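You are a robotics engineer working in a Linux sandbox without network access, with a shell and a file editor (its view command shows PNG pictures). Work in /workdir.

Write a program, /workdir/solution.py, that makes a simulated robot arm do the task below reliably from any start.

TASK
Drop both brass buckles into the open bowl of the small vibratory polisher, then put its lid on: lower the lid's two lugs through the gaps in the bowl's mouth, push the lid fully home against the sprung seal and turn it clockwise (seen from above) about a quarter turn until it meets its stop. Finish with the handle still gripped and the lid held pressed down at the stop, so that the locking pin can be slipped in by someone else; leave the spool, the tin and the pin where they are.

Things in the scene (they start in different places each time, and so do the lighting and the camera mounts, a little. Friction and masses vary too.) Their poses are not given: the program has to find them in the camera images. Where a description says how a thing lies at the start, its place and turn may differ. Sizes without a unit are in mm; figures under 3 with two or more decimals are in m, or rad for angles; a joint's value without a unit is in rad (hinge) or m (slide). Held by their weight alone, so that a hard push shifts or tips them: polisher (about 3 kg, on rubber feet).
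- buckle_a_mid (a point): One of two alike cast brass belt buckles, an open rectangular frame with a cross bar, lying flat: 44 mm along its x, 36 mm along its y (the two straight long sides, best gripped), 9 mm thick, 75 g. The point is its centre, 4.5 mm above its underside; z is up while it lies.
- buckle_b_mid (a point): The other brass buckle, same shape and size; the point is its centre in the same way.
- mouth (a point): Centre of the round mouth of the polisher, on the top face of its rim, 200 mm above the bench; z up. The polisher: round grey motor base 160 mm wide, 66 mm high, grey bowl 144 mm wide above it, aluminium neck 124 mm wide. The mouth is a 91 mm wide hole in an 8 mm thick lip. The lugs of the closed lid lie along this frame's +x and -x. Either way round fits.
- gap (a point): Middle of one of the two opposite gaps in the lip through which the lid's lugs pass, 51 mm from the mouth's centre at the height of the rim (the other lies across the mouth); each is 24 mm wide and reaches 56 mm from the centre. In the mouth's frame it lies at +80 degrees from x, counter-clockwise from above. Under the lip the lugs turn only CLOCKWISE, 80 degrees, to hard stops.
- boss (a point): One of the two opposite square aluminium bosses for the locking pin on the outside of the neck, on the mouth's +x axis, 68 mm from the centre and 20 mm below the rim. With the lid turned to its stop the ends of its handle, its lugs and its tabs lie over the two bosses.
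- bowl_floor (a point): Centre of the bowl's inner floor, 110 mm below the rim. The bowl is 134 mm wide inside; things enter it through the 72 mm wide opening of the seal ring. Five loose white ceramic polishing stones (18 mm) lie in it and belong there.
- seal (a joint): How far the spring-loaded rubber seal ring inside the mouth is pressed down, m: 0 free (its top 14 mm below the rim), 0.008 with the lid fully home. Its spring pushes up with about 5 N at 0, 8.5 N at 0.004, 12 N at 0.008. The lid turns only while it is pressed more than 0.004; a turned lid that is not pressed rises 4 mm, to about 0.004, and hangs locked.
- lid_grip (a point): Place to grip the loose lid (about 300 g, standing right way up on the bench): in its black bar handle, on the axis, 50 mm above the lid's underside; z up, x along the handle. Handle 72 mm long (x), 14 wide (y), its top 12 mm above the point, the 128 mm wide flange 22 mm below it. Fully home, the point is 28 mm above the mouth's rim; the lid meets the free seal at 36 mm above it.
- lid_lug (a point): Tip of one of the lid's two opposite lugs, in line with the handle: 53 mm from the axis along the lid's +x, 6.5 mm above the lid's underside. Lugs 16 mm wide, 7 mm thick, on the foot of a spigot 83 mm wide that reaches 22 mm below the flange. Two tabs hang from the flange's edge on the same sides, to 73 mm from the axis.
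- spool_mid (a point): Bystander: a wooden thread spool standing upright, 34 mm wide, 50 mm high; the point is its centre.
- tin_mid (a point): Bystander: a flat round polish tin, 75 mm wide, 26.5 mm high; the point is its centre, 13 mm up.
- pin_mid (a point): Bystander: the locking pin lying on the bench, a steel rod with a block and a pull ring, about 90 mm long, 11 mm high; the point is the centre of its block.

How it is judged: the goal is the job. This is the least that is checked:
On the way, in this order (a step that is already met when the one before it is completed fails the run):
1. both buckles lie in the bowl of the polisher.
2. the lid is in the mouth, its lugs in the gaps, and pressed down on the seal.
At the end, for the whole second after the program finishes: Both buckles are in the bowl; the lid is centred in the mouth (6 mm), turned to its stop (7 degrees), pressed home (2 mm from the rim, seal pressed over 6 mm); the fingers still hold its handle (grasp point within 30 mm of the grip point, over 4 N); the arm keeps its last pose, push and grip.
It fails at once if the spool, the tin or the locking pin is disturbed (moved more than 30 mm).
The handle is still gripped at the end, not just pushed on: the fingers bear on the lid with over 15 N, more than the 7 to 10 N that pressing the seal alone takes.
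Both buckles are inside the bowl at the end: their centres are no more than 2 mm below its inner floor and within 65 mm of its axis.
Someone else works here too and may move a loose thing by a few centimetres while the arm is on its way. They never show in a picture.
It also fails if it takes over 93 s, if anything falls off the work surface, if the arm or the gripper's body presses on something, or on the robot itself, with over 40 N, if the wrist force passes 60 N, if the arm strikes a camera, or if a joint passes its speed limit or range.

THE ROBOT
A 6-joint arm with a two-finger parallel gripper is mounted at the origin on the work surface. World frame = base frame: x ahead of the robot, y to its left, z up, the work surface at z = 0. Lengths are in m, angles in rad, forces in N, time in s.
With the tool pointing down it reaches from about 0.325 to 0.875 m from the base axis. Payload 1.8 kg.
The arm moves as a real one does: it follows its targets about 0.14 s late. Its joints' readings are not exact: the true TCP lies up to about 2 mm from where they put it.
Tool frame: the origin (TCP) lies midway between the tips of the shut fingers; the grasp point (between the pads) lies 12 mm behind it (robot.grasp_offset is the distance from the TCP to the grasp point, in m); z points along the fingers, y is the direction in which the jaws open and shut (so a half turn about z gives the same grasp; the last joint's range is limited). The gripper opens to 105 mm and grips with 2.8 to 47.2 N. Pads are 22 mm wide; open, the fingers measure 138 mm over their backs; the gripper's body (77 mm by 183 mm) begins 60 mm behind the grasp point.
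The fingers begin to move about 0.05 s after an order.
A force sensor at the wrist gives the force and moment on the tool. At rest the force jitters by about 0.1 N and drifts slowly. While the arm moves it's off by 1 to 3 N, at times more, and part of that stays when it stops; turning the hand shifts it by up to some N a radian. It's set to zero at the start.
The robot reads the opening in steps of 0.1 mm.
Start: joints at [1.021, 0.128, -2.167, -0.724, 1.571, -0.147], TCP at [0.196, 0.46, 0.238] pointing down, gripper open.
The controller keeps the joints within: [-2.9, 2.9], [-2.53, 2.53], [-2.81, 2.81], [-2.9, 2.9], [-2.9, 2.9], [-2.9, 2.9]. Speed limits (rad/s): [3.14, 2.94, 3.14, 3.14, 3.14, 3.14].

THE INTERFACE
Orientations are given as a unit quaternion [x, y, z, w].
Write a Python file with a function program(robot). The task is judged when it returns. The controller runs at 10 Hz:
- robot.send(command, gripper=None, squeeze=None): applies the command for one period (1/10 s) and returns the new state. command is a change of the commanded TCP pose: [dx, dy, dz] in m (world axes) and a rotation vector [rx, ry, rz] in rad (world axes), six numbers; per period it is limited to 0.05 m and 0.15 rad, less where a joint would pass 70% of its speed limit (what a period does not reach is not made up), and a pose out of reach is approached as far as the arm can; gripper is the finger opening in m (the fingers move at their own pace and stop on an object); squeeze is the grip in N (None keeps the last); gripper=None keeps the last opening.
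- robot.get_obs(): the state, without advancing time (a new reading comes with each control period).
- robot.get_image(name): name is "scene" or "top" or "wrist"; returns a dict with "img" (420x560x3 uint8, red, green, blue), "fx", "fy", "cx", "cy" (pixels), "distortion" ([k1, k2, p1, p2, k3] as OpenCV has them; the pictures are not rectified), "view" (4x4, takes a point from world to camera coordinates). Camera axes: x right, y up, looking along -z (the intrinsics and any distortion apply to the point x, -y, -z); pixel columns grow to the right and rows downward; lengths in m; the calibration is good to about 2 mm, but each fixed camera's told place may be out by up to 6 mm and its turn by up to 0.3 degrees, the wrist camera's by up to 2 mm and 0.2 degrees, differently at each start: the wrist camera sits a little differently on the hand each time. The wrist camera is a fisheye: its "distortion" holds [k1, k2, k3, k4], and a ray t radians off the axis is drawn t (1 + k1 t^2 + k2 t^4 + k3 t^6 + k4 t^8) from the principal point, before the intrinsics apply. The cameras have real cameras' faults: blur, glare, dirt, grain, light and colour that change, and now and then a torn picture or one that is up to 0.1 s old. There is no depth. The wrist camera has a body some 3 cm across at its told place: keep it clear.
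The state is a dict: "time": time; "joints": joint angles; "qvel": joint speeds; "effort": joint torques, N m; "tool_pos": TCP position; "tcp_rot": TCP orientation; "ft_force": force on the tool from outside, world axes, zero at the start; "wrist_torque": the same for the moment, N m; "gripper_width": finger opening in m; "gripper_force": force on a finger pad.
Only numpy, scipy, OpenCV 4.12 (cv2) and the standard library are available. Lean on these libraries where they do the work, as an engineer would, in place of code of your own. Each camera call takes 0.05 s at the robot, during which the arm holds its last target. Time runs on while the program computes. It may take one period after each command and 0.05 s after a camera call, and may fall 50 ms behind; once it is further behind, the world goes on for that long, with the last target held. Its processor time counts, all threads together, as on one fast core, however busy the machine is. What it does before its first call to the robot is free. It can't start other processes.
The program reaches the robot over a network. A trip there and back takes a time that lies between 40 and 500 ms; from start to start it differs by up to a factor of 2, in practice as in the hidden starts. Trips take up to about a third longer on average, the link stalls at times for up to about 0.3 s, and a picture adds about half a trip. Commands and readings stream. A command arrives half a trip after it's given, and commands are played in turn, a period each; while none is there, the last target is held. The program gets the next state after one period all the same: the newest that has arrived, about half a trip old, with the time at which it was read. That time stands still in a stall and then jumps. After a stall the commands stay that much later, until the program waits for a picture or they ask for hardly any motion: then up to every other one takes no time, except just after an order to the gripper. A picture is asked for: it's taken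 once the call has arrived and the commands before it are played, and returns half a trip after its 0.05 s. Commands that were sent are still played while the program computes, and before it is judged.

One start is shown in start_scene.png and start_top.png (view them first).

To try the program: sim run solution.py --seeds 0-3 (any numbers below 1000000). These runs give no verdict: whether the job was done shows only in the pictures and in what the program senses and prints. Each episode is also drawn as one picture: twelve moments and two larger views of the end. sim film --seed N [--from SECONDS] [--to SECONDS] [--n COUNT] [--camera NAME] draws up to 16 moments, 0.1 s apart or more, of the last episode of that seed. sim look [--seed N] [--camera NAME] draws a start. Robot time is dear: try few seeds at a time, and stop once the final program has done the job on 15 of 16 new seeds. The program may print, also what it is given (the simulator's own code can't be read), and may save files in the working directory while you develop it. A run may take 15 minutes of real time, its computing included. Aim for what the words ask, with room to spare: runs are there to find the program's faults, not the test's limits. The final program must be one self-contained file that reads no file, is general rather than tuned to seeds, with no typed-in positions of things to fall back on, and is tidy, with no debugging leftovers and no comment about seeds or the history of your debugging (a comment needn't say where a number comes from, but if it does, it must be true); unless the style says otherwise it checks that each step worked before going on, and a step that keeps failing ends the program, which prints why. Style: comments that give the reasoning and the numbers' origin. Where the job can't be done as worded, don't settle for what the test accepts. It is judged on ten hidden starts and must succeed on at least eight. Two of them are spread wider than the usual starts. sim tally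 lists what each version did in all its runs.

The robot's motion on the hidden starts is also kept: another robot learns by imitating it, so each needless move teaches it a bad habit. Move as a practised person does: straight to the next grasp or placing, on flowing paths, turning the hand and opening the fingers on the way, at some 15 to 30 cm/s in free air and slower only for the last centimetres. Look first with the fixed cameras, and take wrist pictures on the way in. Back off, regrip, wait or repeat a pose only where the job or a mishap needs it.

View /workdir/start_scene.png

View /workdir/start_top.png

```bash
cd /workdir; ls -la; sim --help; sim run --help; sim look --help; sim film --help; nproc; python3 -c "import sys,numpy,scipy,cv2;print(sys.version,numpy.__version__,scipy.__version__,cv2.__version__)"; pip list 2>/dev/null
```

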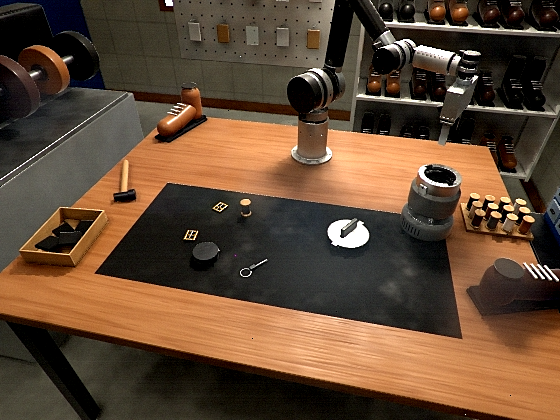

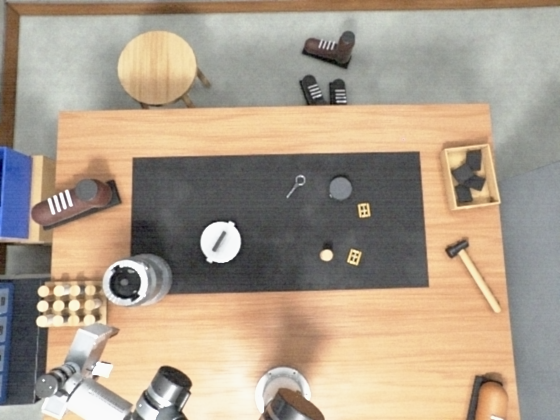

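```text
total 724
drwxr-xr-x  3 agent agent   4096 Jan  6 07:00 .
drwxr-xr-x 23 root  root    4096 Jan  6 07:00 ..
drwxr-xr-x  2 agent agent   4096 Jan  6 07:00 pics
-rw-r--r--  1 agent agent 410729 Jan  1  1970 start_scene.png
-rw-r--r--  1 agent agent 312305 Jan  1  1970 start_top.png
usage: sim [-h] {run,look,film,tally} ...

positional arguments:
  {run,look,film,tally}

options:
  -h, --help            show this help message and exit
usage: sim run [-h] [--seeds SEEDS] [--film] program

positional arguments:
  program

options:
  -h, --help     show this help message and exit
  --seeds SEEDS
  --film
usage: sim look [-h] [--seed SEED] [--camera CAMERA]

options:
  -h, --help       show this help message and exit
  --seed SEED
  --camera CAMERA
usage: sim film [-h] [--seed SEED] [--from START] [--to STOP] [--n N]
                [--camera CAMERA]

options:
  -h, --help       show this help message and exit
  --seed SEED
  --from START
  --to STOP
  --n N
  --camera CAMERA
4
3.13.15 (main, Aug  5 2026, 12:25:43) [GCC 15.3.0] 2.3.5 1.16.1 4.12.0
```

```bash
cd /workdir; for s in 1 2 3; do sim look --seed $s; done; sim look --seed 1 --camera wrist;  sim look --seed 1 --camera top; ls -la pics; sim tally
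```

```text
picture: /workdir/pics/look_1.png
picture: /workdir/pics/look_2.png
picture: /workdir/pics/look_3.png
picture: /workdir/pics/look_4.png
picture: /workdir/pics/look_5.png
total 1748
drwxr-xr-x 2 agent agent   4096 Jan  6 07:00 .
drwxr-xr-x 3 agent agent   4096 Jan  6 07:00 ..
-rw-r--r-- 1 agent agent 371168 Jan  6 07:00 look_1.png
-rw-r--r-- 1 agent agent 355738 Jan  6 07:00 look_2.png
-rw-r--r-- 1 agent agent 354889 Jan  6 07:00 look_3.png
-rw-r--r-- 1 agent agent 442472 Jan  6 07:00 look_4.png
-rw-r--r-- 1 agent agent 246264 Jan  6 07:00 look_5.png
no runs yet
```

```bash
cd /workdir; for s in 2 3 4 5 6 7; do sim look --seed $s --camera top; done; python3 -c "
import cv2,numpy as np
I=[cv2.imread(f'pics/look_{i}.png') for i in range(1,12)]
print([i.shape for i in I])
cv2.imwrite('a.png',np.vstack([np.hstack(I[0:3]),np.hstack(I[3:6])]))
cv2.imwrite('b.png',np.vstack([np.hstack(I[5:8]),np.hstack(I[8:11])]))"
```

View /workdir/a.png

View /workdir/b.png

```text
picture: /workdir/pics/look_6.png
picture: /workdir/pics/look_7.png
picture: /workdir/pics/look_8.png
picture: /workdir/pics/look_9.png
picture: /workdir/pics/look_10.png
picture: /workdir/pics/look_11.png
[(420, 560, 3), (420, 560, 3), (420, 560, 3), (420, 560, 3), (420, 560, 3), (420, 560, 3), (420, 560, 3), (420, 560, 3), (420, 560, 3), (420, 560, 3), (420, 560, 3)]
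```

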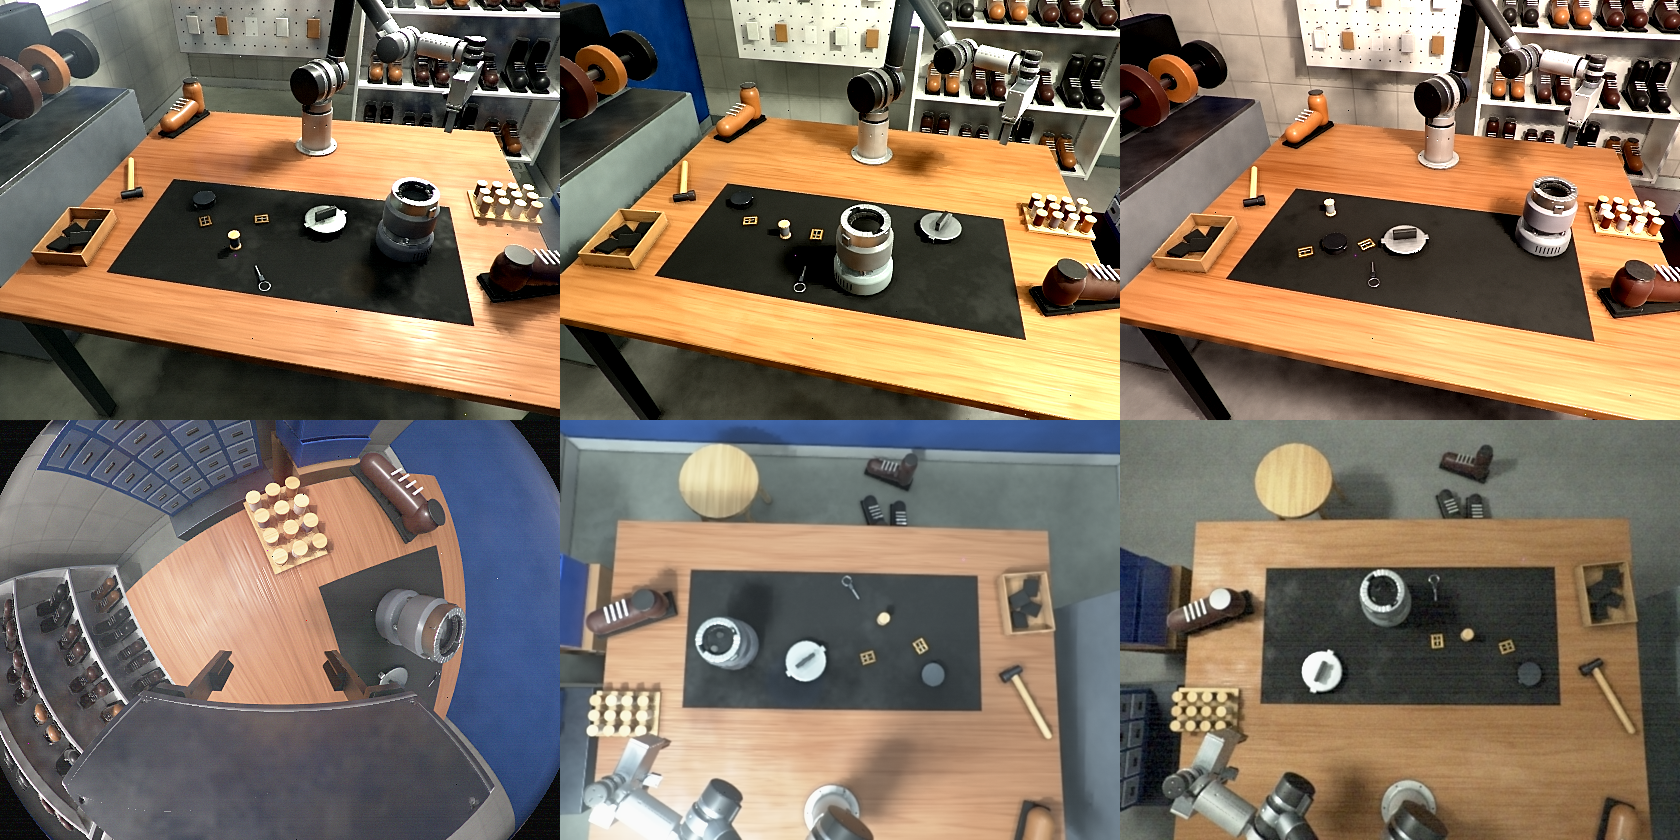

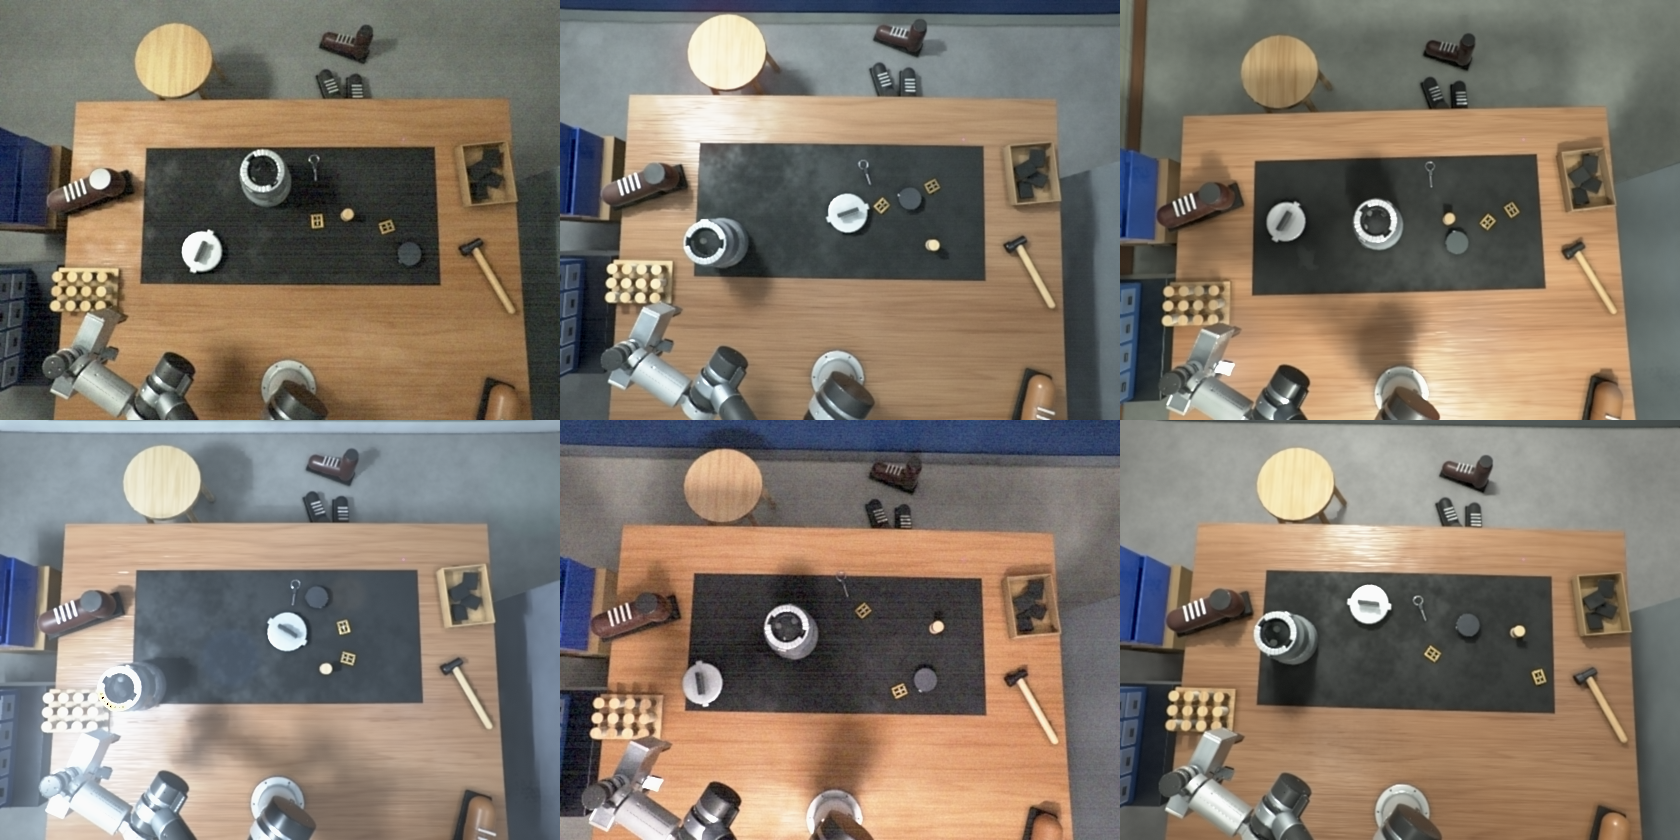

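```bash
cd /workdir; mkdir -p d; cat > probe.py <<'E'
import numpy as np, pickle, time, os
def program(robot):
    np.set_printoptions(precision=4,suppress=True)
    o=robot.get_obs(); print(o, robot.grasp_offset, [a for a in dir(robot) if not a.startswith('_')])
    D={'obs':o}
    for n in ['top','scene','wrist']:
        im=robot.get_image(n); D[n]=im
        print(n,robot.get_obs()['time'],{k:v for k,v in im.items() if k!='img'}); print(np.linalg.inv(im['view']))
    k=len(os.listdir('/workdir/d'))
    pickle.dump(D,open(f'/workdir/d/p{k}.pkl','wb'))
    for i in range(16):
        o=robot.send([0,0,0.015 if i<6 else 0,0,0,0]); print(o['time'],o['tool_pos'],o['ft_force'])
E
sim run probe.py --seeds 1-1
```

```text
seed 1: ran (3.35 s)
  peaks (forces smoothed over 0.04 s; joint_speed as a share of its limit): {'wrist_N': 0.99, 'joint_speed': 0.17}
  printed:
    {'time': 0.0, 'joints': array([ 1.0213,  0.1288, -2.1679, -0.7237,  1.5708, -0.1467]), 'qvel': array([-0.0004,  0.0003, -0.0021, -0.0012,  0.0024,  0.0023]), 'effort': array([  0.0233, -25.5467,  19.246 ,  -3.3088,   0.0178,   0.0223]), 'tool_pos': array([0.1957, 0.4595, 0.2376]), 'tcp_rot': array([ 0.8343,  0.5514, -0.001 ,  0.0005]), 'ft_force': array([0., 0., 0.]), 'wrist_torque': array([0.0085, 0.0056, 0.0032]), 'gripper_force': 0.0, 'gripper_width': 0.10539899999999999} 0.0115 ['IKError', 'get_image', 'get_obs', 'grasp_offset', 'send']
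    top 0.1083 {'fx': 384.8016666666667, 'fy': 384.8016666666667, 'cx': 279.5, 'cy': 209.5, 'distortion': array([-0.05,  0.06,  0.  ,  0.  ,  0.  ]), 'view': array([[ 0.0142, -0.9996,  0.0258, -0.0186],
           [ 0.9925,  0.0173,  0.1213, -0.5747],
           [-0.1217,  0.0239,  0.9923, -1.2067],
           [ 0.    ,  0.    ,  0.    ,  1.    ]])}
    [[ 0.0142  0.9925 -0.1217  0.4238]
     [-0.9996  0.0173  0.0239  0.0201]
     [ 0.0258  0.1213  0.9923  1.2675]
     [ 0.      0.      0.      1.    ]]
    scene 0.2417 {'fx': 377.475, 'fy': 377.06666666666666, 'cx': 287.94083333333333, 'cy': 210.02499999999998, 'distortion': array([-0.0546,  0.0641,  0.0003, -0.    , -0.0207]), 'view': array([[-0.1889,  0.9819, -0.0155,  0.1161],
           [-0.6356, -0.1102,  0.7641,  0.2742],
           [ 0.7485,  0.1541,  0.6449, -1.5612],
           [ 0.    ,  0.    ,  0.    ,  1.    ]])}
    [[-0.1889 -0.6356  0.7485  1.3648]
     [ 0.9819 -0.1102  0.1541  0.1569]
     [-0.0155  0.7641  0.6449  0.7992]
     [ 0.      0.      0.      1.    ]]
    wrist 0.3917 {'fx': 151.34583333333333, 'fy': 151.34583333333333, 'cx': 279.5, 'cy': 209.5, 'distortion': array([ 0.1158, -0.0274,  0.    ,  0.    ]), 'view': array([[ 0.9204, -0.391 , -0.0006, -0.0012],
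           [ 0.3723,  0.8769, -0.3042, -0.4348],
           [ 0.1195,  0.2797,  0.9526, -0.5499],
           [ 0.    ,  0.    ,  0.    ,  1.    ]])}
    [[ 0.9204  0.3723  0.1195  0.2287]
     [-0.391   0.8769  0.2797  0.5346]
     [-0.0006 -0.3042  0.9526  0.3916]
     [ 0.      0.      0.      1.    ]]
    0.4917 [0.1957 0.4595 0.2376] [-0.0017 -0.2767 -0.2127]
    0.5917 [0.196  0.46   0.2407] [ 0.0029  0.25   -1.0406]
    0.6917 [0.1962 0.4603 0.2524] [ 0.0721  0.3314 -1.1741]
    0.7917 [0.1965 0.4608 0.2688] [-0.0787  0.2987 -0.0435]
    0.8917 [0.1965 0.4609 0.2845] [ 0.0343 -0.2183 -0.1409]
    0.9917 [0.1965 0.4608 0.2995] [ 0.1218 -0.2171 -0.176 ]
    1.0917 [0.1965 0.4608 0.3144] [-0.7111  0.4973  0.1399]
    1.1833 [0.1968 0.4613 0.3264] [-0.506   0.1928  0.8943]
    1.2833 [0.1964 0.4607 0.3295] [0.0668 0.2061 0.3926]
    1.3917 [0.196  0.46   0.3287] [ 0.24   -0.2468  0.008 ]
    1.4667 [0.1959 0.4599 0.3287] [0.1956 0.2496 0.063 ]
    1.5833 [0.196  0.4599 0.3288] [-0.0701 -0.0596  0.1876]
    1.6917 [0.196  0.4599 0.3289] [-0.0554  0.0418  0.0415]
    1.7917 [0.196  0.46   0.3289] [-0.1215  0.1477  0.1229]
    1.8917 [0.196  0.46   0.3289] [0.1788 0.0641 0.0091]
    1.9917 [0.196  0.46   0.3289] [ 0.0515  0.1828 -0.0222]
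seed 1 drawn, picture: /workdir/pics/film_1_1.png
1 run
```

```bash
cd /workdir; cat > cam.py <<'E'
import numpy as np, cv2
class Shot:
    def __init__(s,d,fish):
        s.img=d['img']; s.d=d; s.fish=fish; s.view=np.array(d['view']); s.eye=np.linalg.inv(s.view)[:3,3]
    def project(s,P):
        d=s.d;k=d['distortion']
        c=P@s.view[:3,:3].T+s.view[:3,3]
        x,y,z=c[...,0],-c[...,1],-c[...,2]
        if s.fish:
            r=np.hypot(x,y)+1e-12;t=np.arctan2(r,z);t2=t*t
            g=t*(1+t2*(k[0]+t2*(k[1]+t2*(k[2]+t2*k[3]))))/r
            u,v=x*g,y*g
        else:
            x=x/z;y=y/z;r2=x*x+y*y;g=1+r2*(k[0]+r2*(k[1]+r2*k[4]))
            u=x*g+2*k[2]*x*y+k[3]*(r2+2*x*x);v=y*g+k[2]*(r2+2*y*y)+2*k[3]*x*y
        return np.stack([d['fx']*u+d['cx'],d['fy']*v+d['cy']],-1)
    def plan(s,x0,x1,y0,y1,z,res):
        X,Y=np.meshgrid(np.arange(x0,x1,res),np.arange(y0,y1,res))
        uv=s.project(np.stack([X,Y,X*0+z],-1)).astype('f4')
        return cv2.remap(s.img,uv[...,0],uv[...,1],cv2.INTER_CUBIC)
E
python3 -c "
from cam import *;import pickle
D=pickle.load(open('d/p0.pkl','rb'))
a=Shot(D['top'],0).plan(.2,.9,-.55,.55,0,.001);b=Shot(D['top'],0).plan(.2,.9,-.55,.55,0.2,.001)
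cv2.imwrite('a.png',np.hstack([a,b])[...,::-1])"
```

View /workdir/a.png

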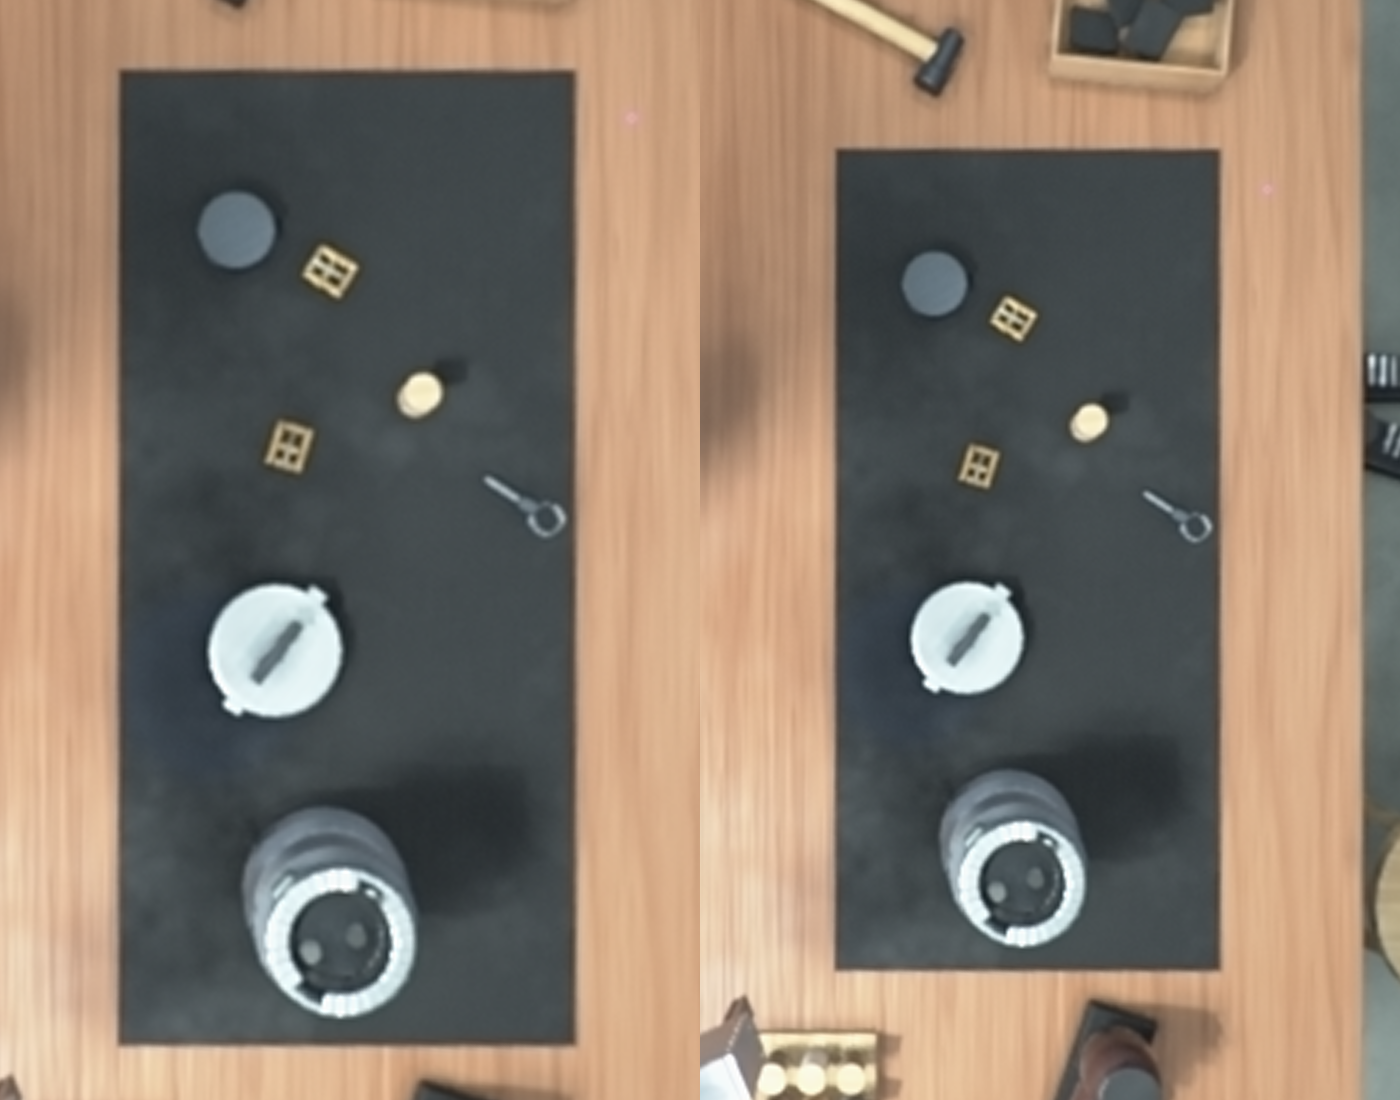

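```bash
cd /workdir; cat > probe2.py <<'E'
import numpy as np, pickle
from scipy.spatial.transform import Rotation as R
def program(robot):
    np.set_printoptions(precision=4,suppress=True)
    o=robot.get_obs(); S=dict(p=o['tool_pos'].copy(),h=1.168); D=[]
    def go(p,h,g=None,sq=None,v=.25):
        p=np.array(p);h=np.radians(h);n=int(max(np.linalg.norm(p-S['p'])/v,abs(h-S['h'])/.8)*10)+4
        s=np.linspace(0,1,n+1);s=np.diff(s*s*(3-2*s))
        for k in s: robot.send([*((p-S['p'])*k),0,0,(h-S['h'])*k],g,sq)
        S['p']=p;S['h']=h
        for i in range(3): o=robot.send([0]*6)
        im=robot.get_image('wrist');o=robot.get_obs();D.append((im,o));print(p,o['time'],o['tool_pos'],o['joints'],o['ft_force'],o['wrist_torque'],o['gripper_width'],o['gripper_force'])
    go([.45,.33,.33],20)
    go([.532,.335,.26],20)
    go([.532,.335,.215],60,.036)
    go([.5,.1,.28],0,.06)
    go([.489,-.104,.13],-73)
    go([.489,-.104,.05],-73)
    go([.475,.098,.16],-53)
    go([.475,.098,.09],-53)
    go([.475,.098,.04],-53)
    go([.475,.098,.04],-53,0.0,45)
    go([.475,.098,.29],-53)
    go([.5,.24,.29],-53+70)
    go([.532,.335,.27],-70)
    pickle.dump(D,open('/workdir/d/w1.pkl','wb'))
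E
sim run probe2.py --seeds 1-1; python3 -c "
import pickle,cv2,numpy as np
D=pickle.load(open('d/w1.pkl','rb'));I=[d[0]['img'][...,::-1] for d in D];del I[8]
cv2.imwrite('a.png',np.vstack([np.hstack(I[i:i+3]) for i in (0,3,6,9)]))"
```

View /workdir/a.png

```text
seed 1: ran (23.14 s)
  peaks (forces smoothed over 0.04 s; joint_speed as a share of its limit): {'wrist_N': 4.28, 'joint_speed': 0.36}
  printed:
    [0.45 0.33 0.33] 1.925 [0.45   0.3306 0.3315] [ 0.5023  0.1316 -1.8216 -0.3834  1.5708  0.1527] [-0.672  -0.2617  0.0598] [-0.0071  0.0089 -0.0031] 0.10539899999999999 0.0
    [0.532 0.335 0.26 ] 3.1583 [0.5322 0.3353 0.2598] [ 0.4458  0.3814 -1.7323 -0.5405  1.5708  0.0973] [-0.4496 -0.1909 -0.0721] [-0.0062 -0.008   0.0121] 0.10539899999999999 0.0
    [0.532 0.335 0.215] 4.8083 [0.5332 0.3358 0.2176] [ 0.4458  0.4452 -1.7947 -0.6722  1.5708 -0.6012] [-0.009   0.1117  0.1587] [ 0.0009  0.0055 -0.0044] 0.036015 0.0
    [0.5  0.1  0.28] 6.9583 [0.5005 0.1006 0.2806] [ 0.0547  0.078  -2.0604 -0.5677  1.5708  0.0544] [-0.8115  0.3879  0.0621] [-0.0064 -0.0002 -0.0004] 0.059976 0.0
    [ 0.489 -0.104  0.13 ] 9.2917 [ 0.4894 -0.1035  0.1316] [-0.3551  0.4054 -2.3004 -1.1361  1.5708  0.919 ] [-1.2326  1.1849  0.174 ] [-0.0164  0.0037 -0.0103] 0.059976 0.0
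    [ 0.489 -0.104  0.05 ] 10.4333 [ 0.4887 -0.1033  0.05  ] [-0.3551  0.6739 -2.3266 -1.4277  1.5708  0.919 ] [-0.9251  0.7997  0.397 ] [-0.0199  0.0052 -0.0137] 0.059976 0.0
    [0.475 0.098 0.16 ] 12.1833 [0.4748 0.098  0.1607] [ 0.0522  0.2916 -2.3196 -1.0401  1.5708  0.9782] [-1.072   0.3789 -0.0086] [-0.0224  0.0135 -0.015 ] 0.059976 0.0
    [0.475 0.098 0.09 ] 13.225 [0.4767 0.0985 0.0925] [ 0.0531  0.5196 -2.3658 -1.3178  1.5708  0.9782] [-0.9912  0.4241  0.0561] [-0.0154  0.0072 -0.0135] 0.059976 0.0
    [0.475 0.098 0.04 ] 14.1667 [0.4744 0.0984 0.04  ] [ 0.0531  0.7036 -2.3724 -1.5027  1.5708  0.9782] [-0.8715  0.3892  0.1894] [-0.0197 -0.0037 -0.002 ] 0.059976 0.0
    [0.475 0.098 0.04 ] 15.025 [0.4744 0.0984 0.04  ] [ 0.053   0.7036 -2.3724 -1.5028  1.5708  0.978 ] [-0.8727  0.436  -1.7112] [ 0.0164 -0.0514 -0.0078] 0.013818 44.998029470443726
    [0.475 0.098 0.29 ] 16.8167 [0.4748 0.0984 0.2914] [ 0.0531 -0.0032 -2.108  -0.536   1.5708  0.978 ] [-1.3879  0.5353 -2.8938] [-0.0069  0.0116 -0.0208] 0.013818 44.99750018119812
    [0.5  0.24 0.29] 19.1667 [0.5002 0.2406 0.2912] [ 0.3162  0.17   -1.9142 -0.5139  1.5708  0.0195] [-0.5497 -0.444  -2.9724] [-0.0195  0.0018 -0.01  ] 0.013818 44.99769866466522
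    [0.532 0.335 0.27 ] 21.8083 [0.5323 0.3354 0.2706] [ 0.4459  0.3673 -1.716  -0.512   1.5708  1.6674] [-0.9965  0.3486 -2.7523] [-0.0045  0.0123 -0.0151] 0.013818 44.997464418411255
seed 1 drawn, picture: /workdir/pics/film_2_1.png
1 run
```

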